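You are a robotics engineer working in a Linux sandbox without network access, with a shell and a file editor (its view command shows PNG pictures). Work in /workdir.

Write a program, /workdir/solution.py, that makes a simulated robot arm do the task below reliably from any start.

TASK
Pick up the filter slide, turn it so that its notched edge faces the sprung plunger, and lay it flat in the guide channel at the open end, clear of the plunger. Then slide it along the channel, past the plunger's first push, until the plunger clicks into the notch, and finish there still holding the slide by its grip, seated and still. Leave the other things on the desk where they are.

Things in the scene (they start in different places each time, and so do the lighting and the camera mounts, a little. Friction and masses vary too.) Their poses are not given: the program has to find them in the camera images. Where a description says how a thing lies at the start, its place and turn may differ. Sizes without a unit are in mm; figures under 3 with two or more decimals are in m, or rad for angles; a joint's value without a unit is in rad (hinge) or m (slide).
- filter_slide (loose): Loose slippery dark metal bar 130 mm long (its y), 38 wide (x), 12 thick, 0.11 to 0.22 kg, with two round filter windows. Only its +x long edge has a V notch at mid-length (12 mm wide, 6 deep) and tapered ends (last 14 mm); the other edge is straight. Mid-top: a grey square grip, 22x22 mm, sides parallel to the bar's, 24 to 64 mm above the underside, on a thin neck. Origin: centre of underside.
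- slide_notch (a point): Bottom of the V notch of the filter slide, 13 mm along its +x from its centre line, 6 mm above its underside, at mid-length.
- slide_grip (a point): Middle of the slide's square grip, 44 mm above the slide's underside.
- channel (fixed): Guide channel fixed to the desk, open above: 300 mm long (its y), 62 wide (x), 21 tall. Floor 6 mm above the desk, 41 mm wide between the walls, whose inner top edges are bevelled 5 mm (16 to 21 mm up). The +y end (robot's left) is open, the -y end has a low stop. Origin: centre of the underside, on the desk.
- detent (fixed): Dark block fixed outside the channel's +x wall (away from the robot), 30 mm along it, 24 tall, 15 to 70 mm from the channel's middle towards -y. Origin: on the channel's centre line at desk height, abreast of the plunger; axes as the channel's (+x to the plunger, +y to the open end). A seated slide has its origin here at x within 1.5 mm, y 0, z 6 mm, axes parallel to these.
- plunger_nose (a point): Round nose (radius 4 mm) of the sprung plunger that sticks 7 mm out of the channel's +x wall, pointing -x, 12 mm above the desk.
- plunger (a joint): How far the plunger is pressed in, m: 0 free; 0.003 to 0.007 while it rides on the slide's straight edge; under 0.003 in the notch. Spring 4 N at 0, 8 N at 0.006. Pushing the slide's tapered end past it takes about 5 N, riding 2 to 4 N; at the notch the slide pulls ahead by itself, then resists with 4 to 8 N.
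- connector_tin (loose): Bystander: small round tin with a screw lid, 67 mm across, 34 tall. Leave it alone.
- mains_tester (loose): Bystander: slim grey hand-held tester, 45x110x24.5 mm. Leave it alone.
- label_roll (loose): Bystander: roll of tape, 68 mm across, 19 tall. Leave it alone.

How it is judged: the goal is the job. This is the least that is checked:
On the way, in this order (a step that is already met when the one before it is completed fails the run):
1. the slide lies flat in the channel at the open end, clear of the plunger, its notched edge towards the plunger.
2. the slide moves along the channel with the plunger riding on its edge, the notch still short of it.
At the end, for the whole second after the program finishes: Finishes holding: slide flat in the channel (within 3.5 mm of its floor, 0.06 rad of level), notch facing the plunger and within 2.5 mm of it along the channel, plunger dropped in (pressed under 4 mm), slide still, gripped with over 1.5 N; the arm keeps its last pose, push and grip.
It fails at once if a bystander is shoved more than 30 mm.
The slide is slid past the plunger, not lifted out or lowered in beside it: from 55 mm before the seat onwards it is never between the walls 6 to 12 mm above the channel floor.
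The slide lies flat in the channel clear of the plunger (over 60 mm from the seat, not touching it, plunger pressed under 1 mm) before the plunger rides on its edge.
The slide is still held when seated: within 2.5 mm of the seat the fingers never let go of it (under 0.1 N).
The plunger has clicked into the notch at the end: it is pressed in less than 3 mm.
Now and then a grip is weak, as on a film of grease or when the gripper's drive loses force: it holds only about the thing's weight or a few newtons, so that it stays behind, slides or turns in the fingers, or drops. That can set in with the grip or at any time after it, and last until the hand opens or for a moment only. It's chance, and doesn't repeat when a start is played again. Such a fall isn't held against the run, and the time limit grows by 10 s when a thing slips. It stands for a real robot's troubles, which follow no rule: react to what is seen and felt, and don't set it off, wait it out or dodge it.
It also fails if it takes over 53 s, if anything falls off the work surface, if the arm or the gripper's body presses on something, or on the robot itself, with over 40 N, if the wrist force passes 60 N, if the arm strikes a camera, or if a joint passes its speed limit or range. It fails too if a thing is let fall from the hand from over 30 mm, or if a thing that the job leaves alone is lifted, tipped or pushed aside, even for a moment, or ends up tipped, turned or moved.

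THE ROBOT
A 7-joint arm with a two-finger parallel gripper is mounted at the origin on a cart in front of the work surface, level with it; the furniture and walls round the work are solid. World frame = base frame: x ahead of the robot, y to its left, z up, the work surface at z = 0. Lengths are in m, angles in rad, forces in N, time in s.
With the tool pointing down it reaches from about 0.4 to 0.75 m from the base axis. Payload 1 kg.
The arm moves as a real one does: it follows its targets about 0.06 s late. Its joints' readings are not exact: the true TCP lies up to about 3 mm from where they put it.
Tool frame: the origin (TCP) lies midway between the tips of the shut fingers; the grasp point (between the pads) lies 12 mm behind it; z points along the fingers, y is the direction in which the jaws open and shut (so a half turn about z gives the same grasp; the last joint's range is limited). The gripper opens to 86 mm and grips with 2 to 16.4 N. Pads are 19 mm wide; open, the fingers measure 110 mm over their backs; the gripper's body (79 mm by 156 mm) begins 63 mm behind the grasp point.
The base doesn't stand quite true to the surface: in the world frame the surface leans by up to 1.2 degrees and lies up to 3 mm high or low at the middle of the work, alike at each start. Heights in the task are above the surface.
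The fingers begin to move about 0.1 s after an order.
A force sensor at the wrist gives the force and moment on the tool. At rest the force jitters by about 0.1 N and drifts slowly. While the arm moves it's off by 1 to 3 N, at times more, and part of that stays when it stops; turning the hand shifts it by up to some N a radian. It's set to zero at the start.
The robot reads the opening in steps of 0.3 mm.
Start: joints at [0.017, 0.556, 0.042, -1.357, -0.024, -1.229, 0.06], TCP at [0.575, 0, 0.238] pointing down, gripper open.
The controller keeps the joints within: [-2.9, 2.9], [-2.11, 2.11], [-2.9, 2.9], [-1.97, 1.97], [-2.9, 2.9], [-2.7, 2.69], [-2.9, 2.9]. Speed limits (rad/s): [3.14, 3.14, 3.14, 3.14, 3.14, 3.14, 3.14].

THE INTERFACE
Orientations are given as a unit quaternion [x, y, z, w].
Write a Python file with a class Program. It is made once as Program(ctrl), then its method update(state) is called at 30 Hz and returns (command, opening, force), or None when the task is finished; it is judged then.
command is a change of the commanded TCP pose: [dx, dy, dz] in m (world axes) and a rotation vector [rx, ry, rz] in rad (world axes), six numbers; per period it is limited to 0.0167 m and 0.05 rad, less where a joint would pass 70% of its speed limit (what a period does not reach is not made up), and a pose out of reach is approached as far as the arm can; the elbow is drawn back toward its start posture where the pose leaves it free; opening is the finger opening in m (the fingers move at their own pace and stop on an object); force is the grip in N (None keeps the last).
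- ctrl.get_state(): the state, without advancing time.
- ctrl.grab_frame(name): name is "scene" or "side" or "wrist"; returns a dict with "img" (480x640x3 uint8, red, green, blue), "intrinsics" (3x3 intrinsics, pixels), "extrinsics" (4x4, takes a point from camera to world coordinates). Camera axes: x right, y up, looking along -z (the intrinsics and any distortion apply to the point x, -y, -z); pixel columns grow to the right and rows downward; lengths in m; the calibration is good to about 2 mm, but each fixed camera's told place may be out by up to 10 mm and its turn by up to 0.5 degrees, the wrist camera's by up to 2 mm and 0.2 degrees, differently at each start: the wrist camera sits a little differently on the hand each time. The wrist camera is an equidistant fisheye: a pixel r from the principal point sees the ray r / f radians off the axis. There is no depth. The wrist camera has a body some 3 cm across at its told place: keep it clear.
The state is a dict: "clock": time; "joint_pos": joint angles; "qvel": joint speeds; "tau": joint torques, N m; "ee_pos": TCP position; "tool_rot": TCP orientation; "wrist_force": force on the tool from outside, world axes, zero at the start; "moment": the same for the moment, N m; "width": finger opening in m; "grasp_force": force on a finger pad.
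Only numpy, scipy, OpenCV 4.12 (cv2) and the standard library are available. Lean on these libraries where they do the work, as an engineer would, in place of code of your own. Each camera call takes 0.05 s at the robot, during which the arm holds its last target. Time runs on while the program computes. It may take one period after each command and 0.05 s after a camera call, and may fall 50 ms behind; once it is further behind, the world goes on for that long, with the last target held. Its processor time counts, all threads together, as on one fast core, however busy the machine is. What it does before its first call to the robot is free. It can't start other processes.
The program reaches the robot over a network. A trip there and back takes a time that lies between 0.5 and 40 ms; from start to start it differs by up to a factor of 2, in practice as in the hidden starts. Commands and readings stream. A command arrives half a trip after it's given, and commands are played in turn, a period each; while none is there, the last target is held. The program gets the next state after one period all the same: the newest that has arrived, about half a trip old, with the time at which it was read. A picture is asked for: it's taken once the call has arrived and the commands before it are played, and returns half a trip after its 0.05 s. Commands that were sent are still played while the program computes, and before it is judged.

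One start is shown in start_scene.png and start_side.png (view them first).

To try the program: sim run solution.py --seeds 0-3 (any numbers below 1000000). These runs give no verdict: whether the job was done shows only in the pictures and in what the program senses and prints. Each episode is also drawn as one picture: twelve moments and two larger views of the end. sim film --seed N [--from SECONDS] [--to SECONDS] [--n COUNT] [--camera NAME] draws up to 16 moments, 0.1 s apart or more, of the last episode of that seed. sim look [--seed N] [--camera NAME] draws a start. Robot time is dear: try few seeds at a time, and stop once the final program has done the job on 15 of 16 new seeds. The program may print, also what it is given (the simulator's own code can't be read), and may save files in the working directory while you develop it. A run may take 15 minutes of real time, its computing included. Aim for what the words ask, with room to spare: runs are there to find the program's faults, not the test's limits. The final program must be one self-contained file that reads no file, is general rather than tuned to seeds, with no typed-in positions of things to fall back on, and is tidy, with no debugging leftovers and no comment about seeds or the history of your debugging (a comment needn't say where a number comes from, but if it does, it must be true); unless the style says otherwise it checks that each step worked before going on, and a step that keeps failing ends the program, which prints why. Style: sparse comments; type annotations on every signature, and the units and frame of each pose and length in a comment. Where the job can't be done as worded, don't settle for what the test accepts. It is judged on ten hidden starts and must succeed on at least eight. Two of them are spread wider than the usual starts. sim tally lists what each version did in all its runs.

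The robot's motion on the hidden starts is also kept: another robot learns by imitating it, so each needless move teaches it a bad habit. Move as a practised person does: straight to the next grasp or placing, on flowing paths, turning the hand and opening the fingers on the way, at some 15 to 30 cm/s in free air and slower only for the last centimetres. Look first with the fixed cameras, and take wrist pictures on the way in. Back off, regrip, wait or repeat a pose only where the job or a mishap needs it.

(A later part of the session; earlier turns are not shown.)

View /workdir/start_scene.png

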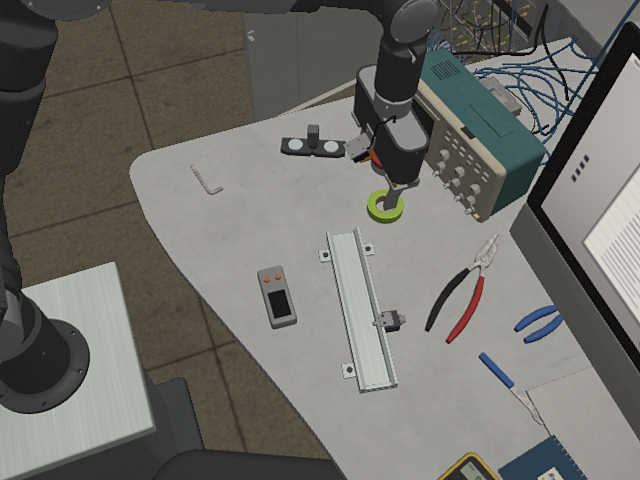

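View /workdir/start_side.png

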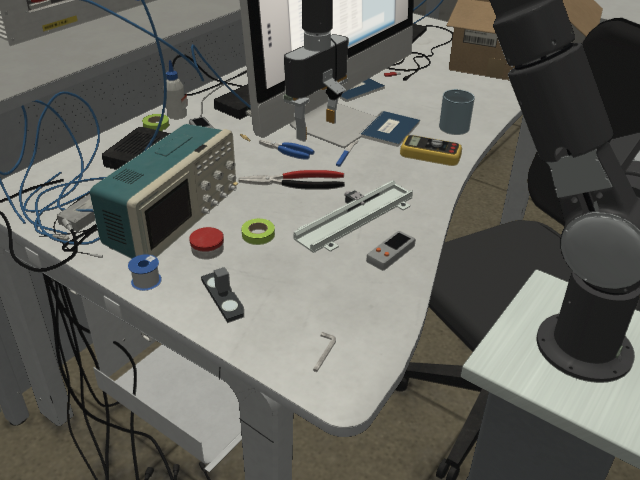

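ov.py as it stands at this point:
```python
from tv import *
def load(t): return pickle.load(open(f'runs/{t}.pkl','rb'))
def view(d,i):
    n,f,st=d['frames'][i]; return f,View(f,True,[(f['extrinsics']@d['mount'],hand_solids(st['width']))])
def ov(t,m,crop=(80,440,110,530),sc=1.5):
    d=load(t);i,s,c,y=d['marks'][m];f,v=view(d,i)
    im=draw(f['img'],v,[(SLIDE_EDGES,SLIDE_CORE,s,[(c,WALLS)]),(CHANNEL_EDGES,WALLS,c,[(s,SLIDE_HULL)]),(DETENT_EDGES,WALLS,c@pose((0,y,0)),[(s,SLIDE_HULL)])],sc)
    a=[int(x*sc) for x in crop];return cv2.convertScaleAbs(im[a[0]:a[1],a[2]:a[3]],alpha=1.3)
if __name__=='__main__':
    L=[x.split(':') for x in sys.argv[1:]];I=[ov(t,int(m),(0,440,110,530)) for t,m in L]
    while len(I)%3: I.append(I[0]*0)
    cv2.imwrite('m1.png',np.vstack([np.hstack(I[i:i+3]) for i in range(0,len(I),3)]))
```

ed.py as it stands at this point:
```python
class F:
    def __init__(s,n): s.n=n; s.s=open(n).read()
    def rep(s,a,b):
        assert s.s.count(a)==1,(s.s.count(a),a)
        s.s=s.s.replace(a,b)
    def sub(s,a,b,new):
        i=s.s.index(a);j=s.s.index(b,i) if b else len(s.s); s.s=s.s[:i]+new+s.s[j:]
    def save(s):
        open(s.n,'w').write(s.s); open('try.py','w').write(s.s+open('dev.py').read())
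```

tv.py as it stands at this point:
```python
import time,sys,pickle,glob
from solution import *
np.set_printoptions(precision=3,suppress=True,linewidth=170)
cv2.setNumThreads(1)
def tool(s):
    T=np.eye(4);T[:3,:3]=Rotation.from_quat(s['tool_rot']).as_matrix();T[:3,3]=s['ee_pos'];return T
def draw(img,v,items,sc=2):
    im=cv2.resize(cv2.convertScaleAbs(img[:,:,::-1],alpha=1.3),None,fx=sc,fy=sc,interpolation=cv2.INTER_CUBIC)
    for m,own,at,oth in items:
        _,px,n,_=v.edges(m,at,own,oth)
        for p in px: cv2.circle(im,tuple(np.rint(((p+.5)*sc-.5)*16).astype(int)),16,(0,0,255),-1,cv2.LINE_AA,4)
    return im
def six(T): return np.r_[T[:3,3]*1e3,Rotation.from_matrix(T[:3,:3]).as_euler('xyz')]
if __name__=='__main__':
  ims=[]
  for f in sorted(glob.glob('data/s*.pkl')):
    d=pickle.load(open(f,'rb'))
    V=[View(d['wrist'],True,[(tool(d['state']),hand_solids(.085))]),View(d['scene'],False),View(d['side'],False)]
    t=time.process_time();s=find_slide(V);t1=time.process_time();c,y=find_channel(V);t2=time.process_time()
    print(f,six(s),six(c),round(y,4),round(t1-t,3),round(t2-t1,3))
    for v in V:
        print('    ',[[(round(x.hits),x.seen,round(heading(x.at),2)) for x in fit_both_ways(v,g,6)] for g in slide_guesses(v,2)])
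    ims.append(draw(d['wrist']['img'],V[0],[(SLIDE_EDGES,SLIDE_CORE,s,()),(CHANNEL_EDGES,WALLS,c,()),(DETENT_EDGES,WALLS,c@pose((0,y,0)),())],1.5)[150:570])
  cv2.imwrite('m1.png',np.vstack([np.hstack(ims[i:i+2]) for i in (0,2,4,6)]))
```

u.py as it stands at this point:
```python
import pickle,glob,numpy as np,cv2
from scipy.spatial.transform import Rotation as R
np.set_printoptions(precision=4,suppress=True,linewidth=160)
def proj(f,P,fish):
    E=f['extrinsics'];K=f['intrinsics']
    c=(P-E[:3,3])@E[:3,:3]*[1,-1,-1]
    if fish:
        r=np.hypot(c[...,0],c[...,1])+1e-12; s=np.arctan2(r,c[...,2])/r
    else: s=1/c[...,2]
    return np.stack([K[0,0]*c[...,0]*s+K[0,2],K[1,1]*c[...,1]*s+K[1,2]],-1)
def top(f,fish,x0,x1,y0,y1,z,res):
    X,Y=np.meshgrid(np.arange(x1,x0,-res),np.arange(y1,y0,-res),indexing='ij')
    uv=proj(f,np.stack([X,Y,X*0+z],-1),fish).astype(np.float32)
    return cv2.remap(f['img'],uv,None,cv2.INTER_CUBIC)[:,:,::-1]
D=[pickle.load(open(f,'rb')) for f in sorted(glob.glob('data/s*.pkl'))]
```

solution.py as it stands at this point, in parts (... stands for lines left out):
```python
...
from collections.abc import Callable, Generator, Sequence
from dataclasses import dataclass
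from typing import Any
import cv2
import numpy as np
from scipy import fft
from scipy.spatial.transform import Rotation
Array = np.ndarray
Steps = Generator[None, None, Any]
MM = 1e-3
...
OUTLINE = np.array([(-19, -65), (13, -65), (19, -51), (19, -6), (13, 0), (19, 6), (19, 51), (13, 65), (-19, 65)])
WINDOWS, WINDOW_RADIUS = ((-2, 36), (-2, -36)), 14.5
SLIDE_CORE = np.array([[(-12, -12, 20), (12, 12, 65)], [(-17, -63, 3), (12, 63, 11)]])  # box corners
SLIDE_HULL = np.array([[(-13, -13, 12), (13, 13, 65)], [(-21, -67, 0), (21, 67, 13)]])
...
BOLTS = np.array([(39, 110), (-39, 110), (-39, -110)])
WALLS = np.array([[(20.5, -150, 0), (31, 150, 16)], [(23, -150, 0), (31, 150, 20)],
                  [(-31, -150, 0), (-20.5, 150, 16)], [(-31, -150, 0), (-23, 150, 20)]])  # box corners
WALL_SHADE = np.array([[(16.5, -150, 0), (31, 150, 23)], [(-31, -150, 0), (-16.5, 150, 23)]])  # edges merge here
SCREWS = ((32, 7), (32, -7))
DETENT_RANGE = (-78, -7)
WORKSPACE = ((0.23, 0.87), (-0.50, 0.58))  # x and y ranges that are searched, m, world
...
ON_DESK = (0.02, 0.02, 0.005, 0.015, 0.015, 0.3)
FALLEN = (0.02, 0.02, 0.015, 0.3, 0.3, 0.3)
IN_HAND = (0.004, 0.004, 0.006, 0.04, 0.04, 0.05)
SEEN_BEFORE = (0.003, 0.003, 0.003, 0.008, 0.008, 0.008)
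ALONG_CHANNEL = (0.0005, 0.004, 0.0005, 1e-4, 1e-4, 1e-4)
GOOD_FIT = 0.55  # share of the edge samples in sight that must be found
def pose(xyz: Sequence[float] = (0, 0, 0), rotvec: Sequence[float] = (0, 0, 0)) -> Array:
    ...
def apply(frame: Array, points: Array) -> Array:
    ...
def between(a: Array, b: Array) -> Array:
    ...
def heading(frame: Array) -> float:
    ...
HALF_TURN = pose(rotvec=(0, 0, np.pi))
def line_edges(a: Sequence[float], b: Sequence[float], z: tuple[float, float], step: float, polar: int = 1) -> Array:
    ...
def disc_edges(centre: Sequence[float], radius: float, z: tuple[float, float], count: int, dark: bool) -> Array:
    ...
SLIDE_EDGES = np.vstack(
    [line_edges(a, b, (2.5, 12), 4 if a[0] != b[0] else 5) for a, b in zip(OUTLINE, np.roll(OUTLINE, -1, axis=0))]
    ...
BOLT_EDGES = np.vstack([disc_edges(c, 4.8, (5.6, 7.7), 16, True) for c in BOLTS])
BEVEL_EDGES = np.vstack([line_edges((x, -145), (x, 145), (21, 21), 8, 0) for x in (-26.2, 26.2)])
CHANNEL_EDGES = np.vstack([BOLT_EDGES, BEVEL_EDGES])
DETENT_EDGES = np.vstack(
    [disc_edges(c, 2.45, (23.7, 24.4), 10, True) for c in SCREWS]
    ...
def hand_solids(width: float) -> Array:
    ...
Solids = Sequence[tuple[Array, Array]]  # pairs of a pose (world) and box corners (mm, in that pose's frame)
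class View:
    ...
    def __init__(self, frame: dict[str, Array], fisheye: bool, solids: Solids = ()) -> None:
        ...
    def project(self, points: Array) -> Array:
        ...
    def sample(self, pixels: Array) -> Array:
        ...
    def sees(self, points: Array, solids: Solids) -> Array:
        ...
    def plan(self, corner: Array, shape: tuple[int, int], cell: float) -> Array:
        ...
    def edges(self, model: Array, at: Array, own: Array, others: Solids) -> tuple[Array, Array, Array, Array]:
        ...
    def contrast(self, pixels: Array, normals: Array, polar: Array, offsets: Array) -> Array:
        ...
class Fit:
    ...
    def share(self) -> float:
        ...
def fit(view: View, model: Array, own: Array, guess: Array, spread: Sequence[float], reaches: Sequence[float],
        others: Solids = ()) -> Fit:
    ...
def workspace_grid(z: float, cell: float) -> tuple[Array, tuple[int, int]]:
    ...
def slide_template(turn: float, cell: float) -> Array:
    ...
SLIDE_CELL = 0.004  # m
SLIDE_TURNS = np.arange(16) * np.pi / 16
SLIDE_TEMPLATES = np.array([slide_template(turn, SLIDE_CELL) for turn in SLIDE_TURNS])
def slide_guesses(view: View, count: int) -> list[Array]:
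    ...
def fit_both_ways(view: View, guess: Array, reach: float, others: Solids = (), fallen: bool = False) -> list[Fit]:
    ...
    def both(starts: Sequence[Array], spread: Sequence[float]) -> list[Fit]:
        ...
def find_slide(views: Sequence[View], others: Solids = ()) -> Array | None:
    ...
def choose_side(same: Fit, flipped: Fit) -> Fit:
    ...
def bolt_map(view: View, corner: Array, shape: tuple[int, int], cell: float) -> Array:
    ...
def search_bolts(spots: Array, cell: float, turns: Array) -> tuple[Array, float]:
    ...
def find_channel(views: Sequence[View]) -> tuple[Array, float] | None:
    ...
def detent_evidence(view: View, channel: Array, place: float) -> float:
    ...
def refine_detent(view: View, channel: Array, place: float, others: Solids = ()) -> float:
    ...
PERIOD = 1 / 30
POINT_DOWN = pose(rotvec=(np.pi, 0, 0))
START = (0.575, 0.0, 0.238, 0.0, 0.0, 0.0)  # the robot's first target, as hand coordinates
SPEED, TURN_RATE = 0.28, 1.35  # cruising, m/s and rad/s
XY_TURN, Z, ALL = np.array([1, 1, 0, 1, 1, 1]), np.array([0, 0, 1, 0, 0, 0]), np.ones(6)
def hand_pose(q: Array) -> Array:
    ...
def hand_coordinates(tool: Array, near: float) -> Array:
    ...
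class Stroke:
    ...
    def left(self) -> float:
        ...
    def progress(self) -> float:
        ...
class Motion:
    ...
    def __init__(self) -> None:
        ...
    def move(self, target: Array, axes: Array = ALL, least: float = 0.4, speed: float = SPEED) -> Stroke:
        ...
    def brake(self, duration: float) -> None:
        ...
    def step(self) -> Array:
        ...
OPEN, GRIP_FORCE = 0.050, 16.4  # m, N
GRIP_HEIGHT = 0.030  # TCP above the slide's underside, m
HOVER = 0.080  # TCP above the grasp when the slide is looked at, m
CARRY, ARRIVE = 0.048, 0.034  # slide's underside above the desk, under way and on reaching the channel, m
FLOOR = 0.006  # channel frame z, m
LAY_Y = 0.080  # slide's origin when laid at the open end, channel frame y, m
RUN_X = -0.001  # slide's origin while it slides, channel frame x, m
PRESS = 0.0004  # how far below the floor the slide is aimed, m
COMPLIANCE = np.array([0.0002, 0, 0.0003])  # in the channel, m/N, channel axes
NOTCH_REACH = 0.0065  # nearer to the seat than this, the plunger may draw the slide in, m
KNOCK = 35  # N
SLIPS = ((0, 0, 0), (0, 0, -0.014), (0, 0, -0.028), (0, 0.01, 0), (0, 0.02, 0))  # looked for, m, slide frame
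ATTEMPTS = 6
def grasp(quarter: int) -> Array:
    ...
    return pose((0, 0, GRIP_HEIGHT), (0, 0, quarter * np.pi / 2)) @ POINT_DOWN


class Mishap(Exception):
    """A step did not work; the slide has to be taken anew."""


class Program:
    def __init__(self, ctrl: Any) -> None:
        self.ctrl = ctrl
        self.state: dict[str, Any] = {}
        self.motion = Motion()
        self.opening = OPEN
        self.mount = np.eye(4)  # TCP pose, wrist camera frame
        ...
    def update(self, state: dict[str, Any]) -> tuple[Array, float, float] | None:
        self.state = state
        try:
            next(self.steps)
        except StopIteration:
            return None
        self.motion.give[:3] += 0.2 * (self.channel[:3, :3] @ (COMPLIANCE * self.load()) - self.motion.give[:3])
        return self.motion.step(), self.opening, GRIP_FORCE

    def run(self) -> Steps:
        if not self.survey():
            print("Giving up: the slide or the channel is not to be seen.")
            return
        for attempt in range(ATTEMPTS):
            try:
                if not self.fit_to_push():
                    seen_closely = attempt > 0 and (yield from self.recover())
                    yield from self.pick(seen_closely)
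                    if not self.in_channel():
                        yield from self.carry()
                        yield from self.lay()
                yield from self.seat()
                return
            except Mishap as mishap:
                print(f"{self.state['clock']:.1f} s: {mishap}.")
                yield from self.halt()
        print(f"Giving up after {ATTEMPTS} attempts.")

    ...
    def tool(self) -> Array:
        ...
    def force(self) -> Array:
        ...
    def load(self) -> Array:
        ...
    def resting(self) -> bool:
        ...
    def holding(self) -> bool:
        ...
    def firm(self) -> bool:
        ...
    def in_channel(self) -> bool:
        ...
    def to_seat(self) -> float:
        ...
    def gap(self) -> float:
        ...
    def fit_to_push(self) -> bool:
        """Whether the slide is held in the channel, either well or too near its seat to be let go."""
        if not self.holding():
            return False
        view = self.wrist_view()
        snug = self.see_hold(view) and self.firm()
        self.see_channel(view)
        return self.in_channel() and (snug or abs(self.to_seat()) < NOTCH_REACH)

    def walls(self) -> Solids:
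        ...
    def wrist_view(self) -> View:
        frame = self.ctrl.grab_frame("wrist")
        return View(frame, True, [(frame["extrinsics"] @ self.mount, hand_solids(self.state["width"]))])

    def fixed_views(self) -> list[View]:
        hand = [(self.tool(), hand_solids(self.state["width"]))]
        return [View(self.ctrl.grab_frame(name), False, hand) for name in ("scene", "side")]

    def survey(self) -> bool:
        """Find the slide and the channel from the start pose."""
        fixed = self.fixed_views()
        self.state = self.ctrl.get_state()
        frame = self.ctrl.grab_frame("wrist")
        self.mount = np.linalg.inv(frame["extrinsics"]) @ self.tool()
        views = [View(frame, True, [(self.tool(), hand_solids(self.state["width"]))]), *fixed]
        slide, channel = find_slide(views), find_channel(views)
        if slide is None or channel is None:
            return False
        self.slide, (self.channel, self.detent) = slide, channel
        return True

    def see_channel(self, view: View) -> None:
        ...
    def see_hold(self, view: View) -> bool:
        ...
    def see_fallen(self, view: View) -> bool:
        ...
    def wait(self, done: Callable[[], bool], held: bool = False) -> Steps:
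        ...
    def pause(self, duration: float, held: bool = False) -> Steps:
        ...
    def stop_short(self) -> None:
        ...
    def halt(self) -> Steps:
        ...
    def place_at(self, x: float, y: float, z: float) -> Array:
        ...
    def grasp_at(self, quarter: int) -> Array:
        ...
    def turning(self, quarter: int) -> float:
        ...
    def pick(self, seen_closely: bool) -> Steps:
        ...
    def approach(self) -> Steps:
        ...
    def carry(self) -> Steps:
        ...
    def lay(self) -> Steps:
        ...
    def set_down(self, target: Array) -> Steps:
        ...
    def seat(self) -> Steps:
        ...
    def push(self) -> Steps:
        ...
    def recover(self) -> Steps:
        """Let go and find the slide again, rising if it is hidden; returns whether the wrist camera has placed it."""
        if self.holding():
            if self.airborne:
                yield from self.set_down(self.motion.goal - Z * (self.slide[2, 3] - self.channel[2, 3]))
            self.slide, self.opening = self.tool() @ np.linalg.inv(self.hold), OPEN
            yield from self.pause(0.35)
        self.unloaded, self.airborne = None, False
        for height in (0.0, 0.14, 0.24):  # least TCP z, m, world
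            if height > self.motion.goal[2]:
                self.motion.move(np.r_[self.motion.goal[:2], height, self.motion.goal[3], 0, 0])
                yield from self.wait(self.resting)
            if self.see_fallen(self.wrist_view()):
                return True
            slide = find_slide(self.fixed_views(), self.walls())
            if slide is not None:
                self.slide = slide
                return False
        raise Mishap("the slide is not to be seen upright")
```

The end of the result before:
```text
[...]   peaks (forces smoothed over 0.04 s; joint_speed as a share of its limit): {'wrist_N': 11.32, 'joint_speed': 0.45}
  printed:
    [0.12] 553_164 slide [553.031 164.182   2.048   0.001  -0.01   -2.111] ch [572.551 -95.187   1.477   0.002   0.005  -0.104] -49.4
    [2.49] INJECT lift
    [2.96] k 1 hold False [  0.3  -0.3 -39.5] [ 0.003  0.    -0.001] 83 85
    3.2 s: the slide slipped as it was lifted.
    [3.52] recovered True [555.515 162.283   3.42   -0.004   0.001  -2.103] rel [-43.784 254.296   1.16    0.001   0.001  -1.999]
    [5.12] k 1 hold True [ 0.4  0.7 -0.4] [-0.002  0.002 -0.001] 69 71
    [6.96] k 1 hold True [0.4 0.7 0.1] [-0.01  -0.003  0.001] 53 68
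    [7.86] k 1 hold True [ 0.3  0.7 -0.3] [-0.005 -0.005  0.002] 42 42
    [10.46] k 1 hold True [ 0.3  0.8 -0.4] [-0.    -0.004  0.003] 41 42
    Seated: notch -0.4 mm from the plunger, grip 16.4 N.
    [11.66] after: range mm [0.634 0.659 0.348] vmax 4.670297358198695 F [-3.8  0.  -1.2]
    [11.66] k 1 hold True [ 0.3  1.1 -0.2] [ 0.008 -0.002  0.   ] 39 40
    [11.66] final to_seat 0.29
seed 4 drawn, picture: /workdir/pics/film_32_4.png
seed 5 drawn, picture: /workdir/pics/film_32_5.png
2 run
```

```bash
cd /workdir; python3 -c "
from ov import *
d=load('532_274');F=[f for n,f,s in d['frames']];print([(n,round(s.get('clock',0),2)) for n,f,s in d['frames']])
cv2.imwrite('m1.png',cv2.convertScaleAbs(np.vstack([np.hstack([F[i]['img'][:,:,::-1] for i in r]) for r in ((5,6,7),(8,9,10),(11,12,13))]),alpha=1.4))"
```

View /workdir/m1.png

```text
[('scene', 0.0), ('side', 0.0), ('wrist', 0.12), ('wrist', 1.73), ('wrist', 3.33), ('wrist', 5.2), ('scene', 5.2), ('side', 5.2), ('wrist', 6.12), ('scene', 6.12), ('side', 6.12), ('wrist', 7.04), ('scene', 7.04), ('side', 7.04), ('wrist', 7.37), ('scene', 7.37), ('side', 7.37), ('wrist', 7.37), ('scene', 7.37), ('side', 7.37), ('wrist', 7.37), ('scene', 7.37), ('side', 7.37), ('wrist', 8.13), ('scene', 8.13), ('side', 8.13), ('wrist', 8.13), ('scene', 8.13), ('side', 8.13), ('wrist', 8.13), ('scene', 8.13), ('side', 8.13), ('wrist', 8.81), ('scene', 8.81), ('side', 8.81), ('wrist', 8.81), ('scene', 8.81), ('side', 8.81), ('wrist', 8.81), ('scene', 8.81), ('side', 8.81), ('wrist', 9.66), ('scene', 9.66), ('side', 9.66), ('wrist', 9.66), ('scene', 9.66), ('side', 9.66), ('wrist', 9.66), ('scene', 9.66), ('side', 9.66), ('wrist', 11.41)]
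```

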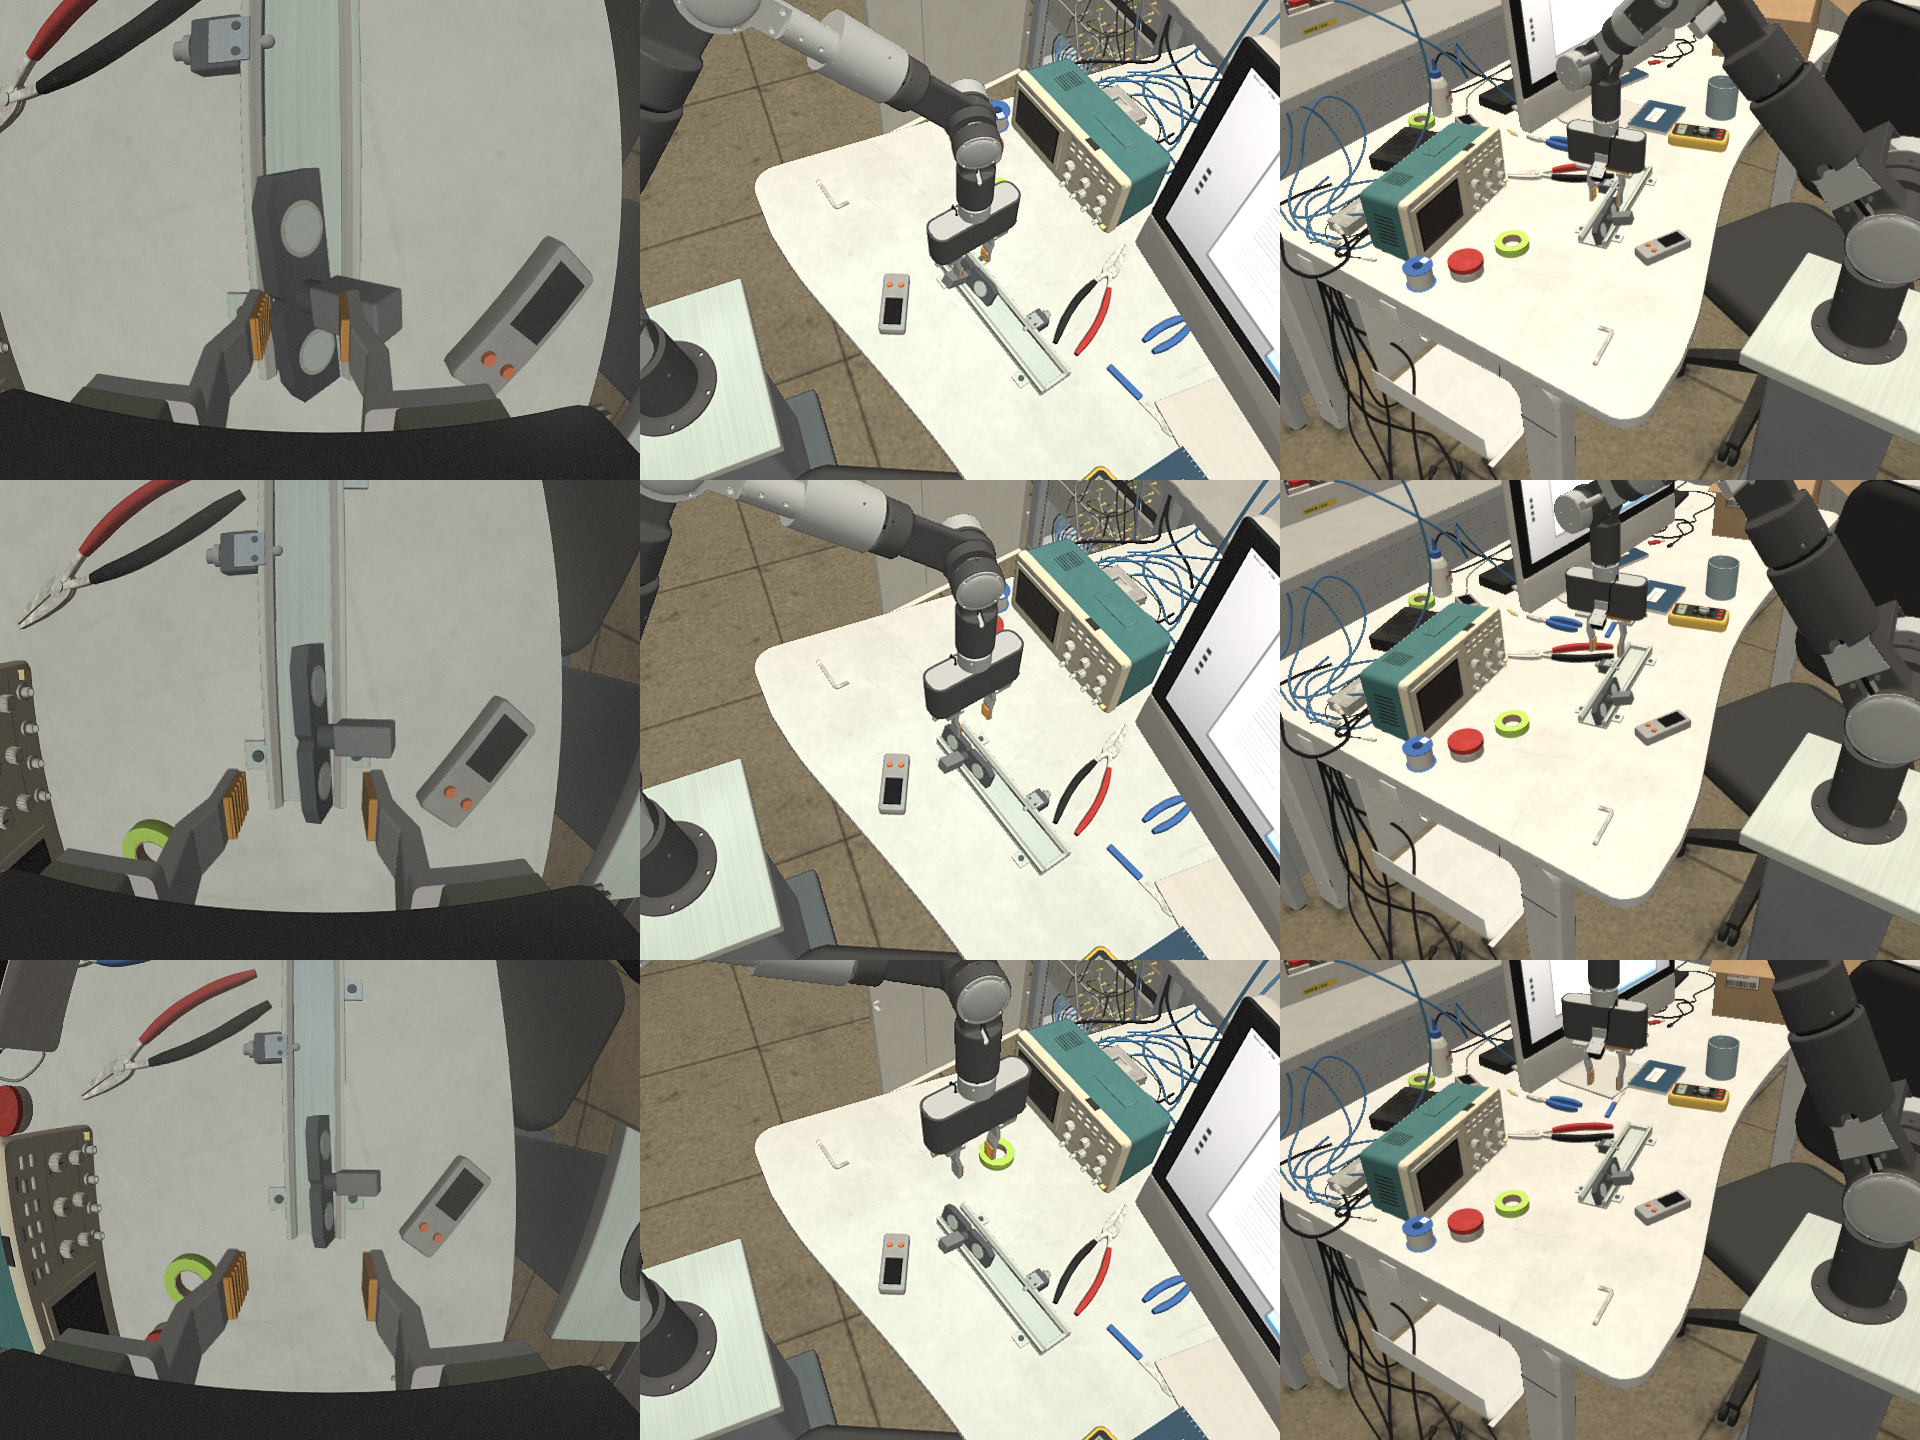

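```bash
cd /workdir; python3 - <<'E'
from ed import F
f=F('solution.py')
f.rep('''class Program:''','''class Lost(Exception):
    """There is nothing left to try."""


class Program:''')
f.rep("""        except StopIteration:
            return None
""","""        except StopIteration:
            return None
        except Lost as reason:
            print(f"Giving up: {reason}.")
            return None
""")
f.rep("""        if not self.survey():
            print("Giving up: the slide or the channel is not to be seen.")
            return
""","""        self.survey()
""")
f.rep("""print(f"Giving up after {ATTEMPTS} attempts.")""","""raise Lost(f"{ATTEMPTS} attempts have failed")""")
f.rep("def survey(self) -> bool:","def survey(self) -> None:")
f.rep("""            return False
        self.slide, (self.channel, self.detent) = slide, channel
        return True
""","""            raise Lost(f"the {'slide' if slide is None else 'channel'} is not to be seen")
        self.slide, (self.channel, self.detent) = slide, channel
""")
f.rep("""raise Mishap("the slide is not to be seen upright")""","""raise Lost("the slide has toppled or is out of sight")""")
f.save()
E
mkdir -p looks; for s in $(seq 100 147); do for c in scene side wrist; do p=$(sim look --seed $s --camera $c | awk '{print $2}'); mv $p looks/${s}_$c.png; done; done
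cat > tl.py <<'E'
from tv import *
D=[pickle.load(open(f,'rb')) for f in sorted(glob.glob('data/s*.pkl'))]
def fr(n,s):
    E=np.mean([d[n]['extrinsics'] for d in D],0);u,_,v=np.linalg.svd(E[:3,:3]);E[:3,:3]=u@v
    return dict(img=cv2.imread(f'looks/{s}_{n}.png')[:,:,::-1].copy(),intrinsics=D[0][n]['intrinsics'],extrinsics=E)
ims=[]
for s in range(100,148):
    F=[fr(n,s) for n in ('wrist','scene','side')]
    V=[View(F[0],True,[(tool(D[0]['state']),hand_solids(.085))]),View(F[1],False),View(F[2],False)]
    o=[]
    for v in V:
        ps=[fit_both_ways(v,g,12 if v.fisheye else 6) for g in slide_guesses(v,3)]
        ps.sort(key=lambda p:-max(f.hits for f in p))
        if not ps: o.append('none');continue
        a,b=sorted(ps[0],key=lambda f:-f.hits);o.append(f"{a.hits:3.0f}/{a.seen:3d} d{a.hits-b.hits:2.0f} {heading(a.at):5.2f} 2nd {max([f.hits for p in ps[1:] for f in p if np.linalg.norm(f.at[:2,3]-a.at[:2,3])>.05]+[0]):2.0f}")
    sl=find_slide(V);c=find_channel(V)
    if c:
        h=fit(V[0],BOLT_EDGES,WALLS,c[0],SEEN_BEFORE,(2,));e=fit(V[0],DETENT_EDGES,WALLS,c[0]@pose((0,c[1],0)),ALONG_CHANNEL,(2,))
    print(s,' | '.join(o),six(sl)[[0,1,5]].round(1),c and (six(c[0])[[0,1,2,5]].round(2),round(c[1]*1e3),f"{h.hits:.0f}/{h.seen} {e.hits:.0f}/{e.seen}"))
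E
python3 tl.py
```

```text
100  53/ 56 d20 -1.97 2nd 14 | 105/114 d26 -2.01 2nd 10 |  94/ 97 d37 -1.96 2nd 24 [427.2 140.7  -2. ] (array([ 572.62, -109.64,    3.18,   -0.23]), -38, '45/46 34/36')
101  93/ 97 d51 -2.56 2nd 34 |  33/ 97 d 3 -2.89 2nd 12 |  81/ 90 d29 -2.53 2nd 20 [645.6 297.1  -2.6] (array([574.63, -95.48,  -2.48,   0.07]), -20, '3/42 1/36')
102  94/ 99 d46 -2.62 2nd 16 |  98/104 d29 -2.60 2nd 13 |  82/ 89 d30 -2.63 2nd 40 [529.2 199.3  -2.6] (array([ 478.25, -197.02,    1.04,   -0.09]), -45, '33/34 32/36')
103  14/ 77 d 5 -2.83 2nd 12 | 107/110 d47  0.89 2nd 15 |  83/ 90 d31  0.92 2nd 19 [409.5 152.9   0.9] (array([ 443.35, -192.77,    3.57,    0.18]), -65, '28/29 30/36')
104  91/ 94 d48 -3.06 2nd 28 |  89/ 95 d30 -3.06 2nd 24 |  92/ 99 d27 -3.05 2nd 23 [571.5 226.7  -3. ] (array([ 573.53, -102.78,    3.75,   -0.18]), -29, '45/46 34/36')
105  73/ 77 d36 -1.63 2nd 18 | 102/114 d24 -1.61 2nd 14 |  97/101 d42 -1.63 2nd 26 [465.8 248.9  -1.6] (array([562.96, -83.63,   4.04,   0.01]), -59, '38/39 34/36')
106  84/ 89 d43  0.25 2nd 20 |  95/ 97 d38  0.22 2nd 26 |  91/ 93 d40  0.24 2nd 25 [479.6 277.9   0.2] (array([ 583.27, -148.21,    3.39,   -0.01]), -63, '45/46 33/36')
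107  91/ 93 d59  0.79 2nd 17 | 107/111 d36  0.79 2nd 11 |  84/ 95 d25  0.80 2nd 37 [553.  292.4   0.8] (array([ 563.41, -118.07,    2.57,    0.12]), -66, '38/39 32/36')
108  93/ 96 d56  0.29 2nd 16 |  98/100 d42  0.28 2nd 28 |  89/ 92 d40  0.27 2nd 42 [505.4 188.4   0.3] (array([ 573.97, -106.86,    2.6 ,   -0.07]), -66, '41/42 33/36')
109  71/ 76 d35 -2.35 2nd 16 |  98/106 d25 -2.39 2nd 26 |  86/ 95 d29 -2.34 2nd 29 [430.6 278.5  -2.4] (array([557.29, -94.83,   3.65,  -0.08]), -60, '38/39 34/36')
110  49/ 50 d20  2.29 2nd 20 |  98/ 99 d42  2.28 2nd 31 | 104/115 d21  2.27 2nd 27 [430.5 201.9   2.3] (array([ 579.11, -115.47,    4.46,    0.01]), -22, '41/42 32/36')
111  31/ 32 d10  1.61 2nd 12 | 110/112 d45  1.58 2nd 18 |  98/107 d21  1.59 2nd 25 [413.8 178.6   1.6] (array([ 504.21, -144.95,    3.38,    0.09]), -64, '33/34 33/36')
112  83/ 89 d42  0.13 2nd 15 |  91/ 94 d38  0.13 2nd 24 |  94/ 98 d41  0.12 2nd 34 [494.5 296.8   0.1] (array([ 505.94, -209.09,    2.42,   -0.23]), -43, '31/32 33/36')
113  92/ 94 d55  2.81 2nd 28 |  93/102 d25  2.85 2nd 35 | 100/113 d21  2.79 2nd 15 [566.7 298.4   2.8] (array([ 472.7 , -148.69,    3.97,    0.06]), -15, '31/32 32/36')
114  66/ 70 d20 -0.88 2nd 12 |  93/100 d34 -0.92 2nd 18 | 103/113 d35 -0.84 2nd 18 [447.8 175.3  -0.8] (array([ 567.41, -141.38,    1.97,    0.11]), -35, '38/39 33/36')
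115  70/ 72 d43 -2.34 2nd 32 | 102/109 d27 -2.35 2nd 24 |  85/ 91 d29 -2.31 2nd 26 [489.5 133.7  -2.4] (array([ 567.62, -108.72,    1.21,    0.16]), -64, '38/39 34/36')
116 107/113 d49 -0.83 2nd 27 |  90/ 97 d29 -0.88 2nd 24 | 105/113 d36 -0.85 2nd 27 [566.2 229.3  -0.8] (array([ 480.81, -149.02,    3.73,    0.22]), -37, '31/32 33/36')
117 111/115 d56 -1.39 2nd 36 |  92/106 d25 -1.34 2nd 20 | 105/110 d37 -1.38 2nd 28 [575.6 185.   -1.4] (array([ 577.51, -140.67,    1.3 ,   -0.07]), -54, '42/43 33/36')
118 106/112 d60  1.67 2nd 16 | 106/111 d38  1.65 2nd 30 |  95/106 d25  1.68 2nd 28 [547.9 252.8   1.7] (array([579.37, -85.17,   2.66,  -0.14]), -68, '45/46 34/36')
119  86/ 90 d43  0.76 2nd 20 | 101/105 d39  0.75 2nd 41 |  88/ 97 d34  0.77 2nd 35 [439.  303.8   0.8] (array([ 578.64, -100.81,    4.95,   -0.18]), -69, '44/46 31/36')
120 109/113 d70  1.76 2nd 15 |  50/104 d 9  1.91 2nd 25 |  96/106 d19  1.74 2nd 27 [599.5 212.6   1.8] (array([ 575.88, -146.4 ,    2.38,    0.08]), -39, '38/39 31/36')
121  65/ 66 d21  2.33 2nd 28 |  99/100 d43  2.33 2nd 30 | 103/115 d20  2.35 2nd 20 [432.9 179.3   2.4] (array([ 563.64, -131.76,    3.84,    0.05]), -27, '38/39 34/36')
122  93/ 98 d54 -2.14 2nd 16 | 102/114 d23 -2.10 2nd 17 |  86/ 90 d36 -2.11 2nd 22 [529.6 235.7  -2.1] (array([ 572.91, -139.22,    2.02,   -0.14]), -42, '45/46 32/36')
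123  89/ 95 d51 -0.51 2nd 18 |  93/101 d29 -0.46 2nd 27 | 107/112 d37 -0.52 2nd 29 [619.3 298.6  -0.5] (array([ 565.2 , -147.43,    3.82,   -0.15]), -26, '42/43 33/36')
124 104/107 d70 -0.60 2nd 11 |  90/ 96 d32 -0.63 2nd 23 | 106/112 d31 -0.56 2nd 25 [628.4 139.5  -0.6] (array([ 489.47, -201.98,    1.41,    0.13]), -19, '23/24 33/36')
125 108/112 d68  1.76 2nd 34 |  99/111 d40  1.75 2nd 25 |  96/107 d20  1.76 2nd 29 [577.2 221.3   1.8] (array([ 574.72, -117.31,    2.63,   -0.16]), -28, '45/46 34/36')
126 100/104 d69 -2.08 2nd 16 | 104/115 d28 -2.02 2nd 21 |  85/ 90 d29 -2.11 2nd 25 [565.8 118.3  -2. ] (array([ 492.71, -200.88,    2.77,    0.25]), -65, '23/24 32/36')
127  68/ 70 d40  1.51 2nd 15 | 107/112 d41  1.50 2nd 18 |  97/104 d29  1.51 2nd 30 [481.4 193.    1.5] (array([519.56, -22.67,   2.67,   0.21]), -38, '35/36 32/36')
128 102/104 d55  1.20 2nd 27 | 110/113 d37  1.24 2nd 23 |  85/ 90 d32  1.21 2nd 32 [536.8 342.4   1.2] (array([ 564.86, -119.2 ,    2.9 ,   -0.05]), -38, '41/42 34/36')
129 107/112 d47 -0.41 2nd 17 |  99/108 d33 -0.41 2nd 31 | 105/111 d37 -0.39 2nd 25 [525.4 126.4  -0.4] (array([ 545.98, -134.12,    3.29,    0.2 ]), -26, '34/35 33/36')
130 101/103 d58 -2.66 2nd 14 |  93/102 d32 -2.70 2nd 19 |  79/ 88 d26 -2.70 2nd 22 [526.3 121.5  -2.7] (array([ 524.64, -115.56,    3.24,   -0.04]), -45, '34/35 32/36')
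131  89/ 93 d36  0.40 2nd 25 |  96/ 99 d37  0.34 2nd 29 |  89/ 92 d41  0.40 2nd 20 [552.9 306.7   0.3] (array([479.81, -96.31,   2.8 ,  -0.17]), -16, '24/25 34/36')
132  80/ 82 d48  2.95 2nd 23 | 100/109 d35  2.91 2nd 32 |  95/101 d26  2.95 2nd 18 [466.5 113.    2.9] (array([ 526.28, -193.12,    2.75,    0.2 ]), -37, '26/27 33/36')
133 101/103 d54  0.41 2nd 26 |  99/104 d41  0.43 2nd  9 |  87/ 91 d35  0.38 2nd 24 [617.9 143.3   0.4] (array([ 584.4 , -115.35,    3.91,    0.04]), -57, '41/42 31/36')
134  94/ 99 d48 -0.54 2nd 37 |  91/ 97 d37 -0.51 2nd 21 | 106/111 d39 -0.54 2nd 24 [493.4 227.5  -0.5] (array([ 583.05, -114.77,    2.5 ,    0.14]), -27, '41/42 30/36')
135  75/ 80 d32 -1.43 2nd 35 | 105/113 d25 -1.46 2nd 22 | 108/111 d43 -1.43 2nd 23 [491.6 212.3  -1.4] (array([ 556.38, -130.98,    1.36,    0.25]), -60, '37/38 34/36')
136  89/ 93 d36 -2.56 2nd 27 |  97/101 d28 -2.51 2nd  7 |  81/ 88 d30 -2.59 2nd 24 [448.  267.9  -2.5] (array([ 543.66, -179.05,    1.88,   -0.06]), -43, '38/39 33/36')
137  99/102 d58 -2.92 2nd 26 |  93/100 d33 -2.95 2nd 27 |  85/ 94 d24 -2.97 2nd 23 [579.3 117.   -2.9] (array([ 577.75, -132.94,    3.07,    0.07]), -44, '41/42 32/36')
138 104/107 d52  1.46 2nd 28 | 109/113 d39  1.47 2nd 19 |  91/ 98 d34  1.44 2nd 27 [462.9 334.9   1.5] (array([ 499.21, -121.83,    2.71,    0.22]), -38, '31/32 33/36')
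139 100/103 d68 -2.71 2nd 19 |  81/104 d24 -2.68 2nd 19 |  82/ 90 d25 -2.72 2nd 23 [623.5 155.2  -2.7] (array([507.33, -70.29,   4.09,  -0.21]), -66, '32/33 34/36')
140  90/ 94 d53 -2.49 2nd  0 |  99/106 d27 -2.56 2nd 14 |  82/ 90 d29 -2.50 2nd 29 [528.7 223.9  -2.6] (array([ 564.21, -107.48,    1.5 ,   -0.13]), -40, '40/42 33/36')
141 111/113 d57  1.87 2nd 15 | 107/110 d42  1.89 2nd 27 | 103/111 d25  1.88 2nd 21 [506.4 331.7   1.9] (array([478.93, -53.21,  -1.34,  -0.16]), -40, '23/25 27/33')
142  99/102 d59  2.56 2nd 36 |  89/ 96 d35  2.54 2nd 25 |  98/114 d20  2.58 2nd 30 [577.7 303.1   2.6] (array([ 528.55, -141.62,    3.43,    0.24]), -20, '33/34 34/36')
143 102/109 d37 -1.60 2nd 12 | 105/114 d21 -1.60 2nd 22 |  99/101 d42 -1.62 2nd 24 [501.  275.9  -1.6] (array([517.93,  -4.1 ,   1.86,   0.08]), -22, '25/26 32/36')
144  56/ 59 d31  0.18 2nd 16 |  97/ 99 d42  0.14 2nd 29 |  89/ 92 d37  0.18 2nd 37 [447.9 114.2   0.1] (array([523.33, -76.18,   1.35,  -0.2 ]), -66, '37/38 35/36')
145  96/101 d49 -0.30 2nd 13 |  90/100 d23 -0.36 2nd 26 | 105/111 d40 -0.29 2nd 30 [497.1 269.9  -0.3] (array([ 558.83, -132.82,    4.41,   -0.14]), -33, '42/43 34/36')
146  98/100 d63  0.61 2nd 18 | 109/111 d47  0.56 2nd 40 |  84/ 92 d26  0.61 2nd 29 [592.5 161.1   0.6] (array([ 570.48, -127.21,    2.45,   -0.08]), -62, '41/42 32/36')
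147  94/ 98 d56 -0.32 2nd 13 |  94/101 d29 -0.34 2nd 31 | 107/111 d39 -0.34 2nd 32 [561.7 241.2  -0.3] (array([583.28, -96.79,   1.93,   0.03]), -55, '41/42 33/36')
```

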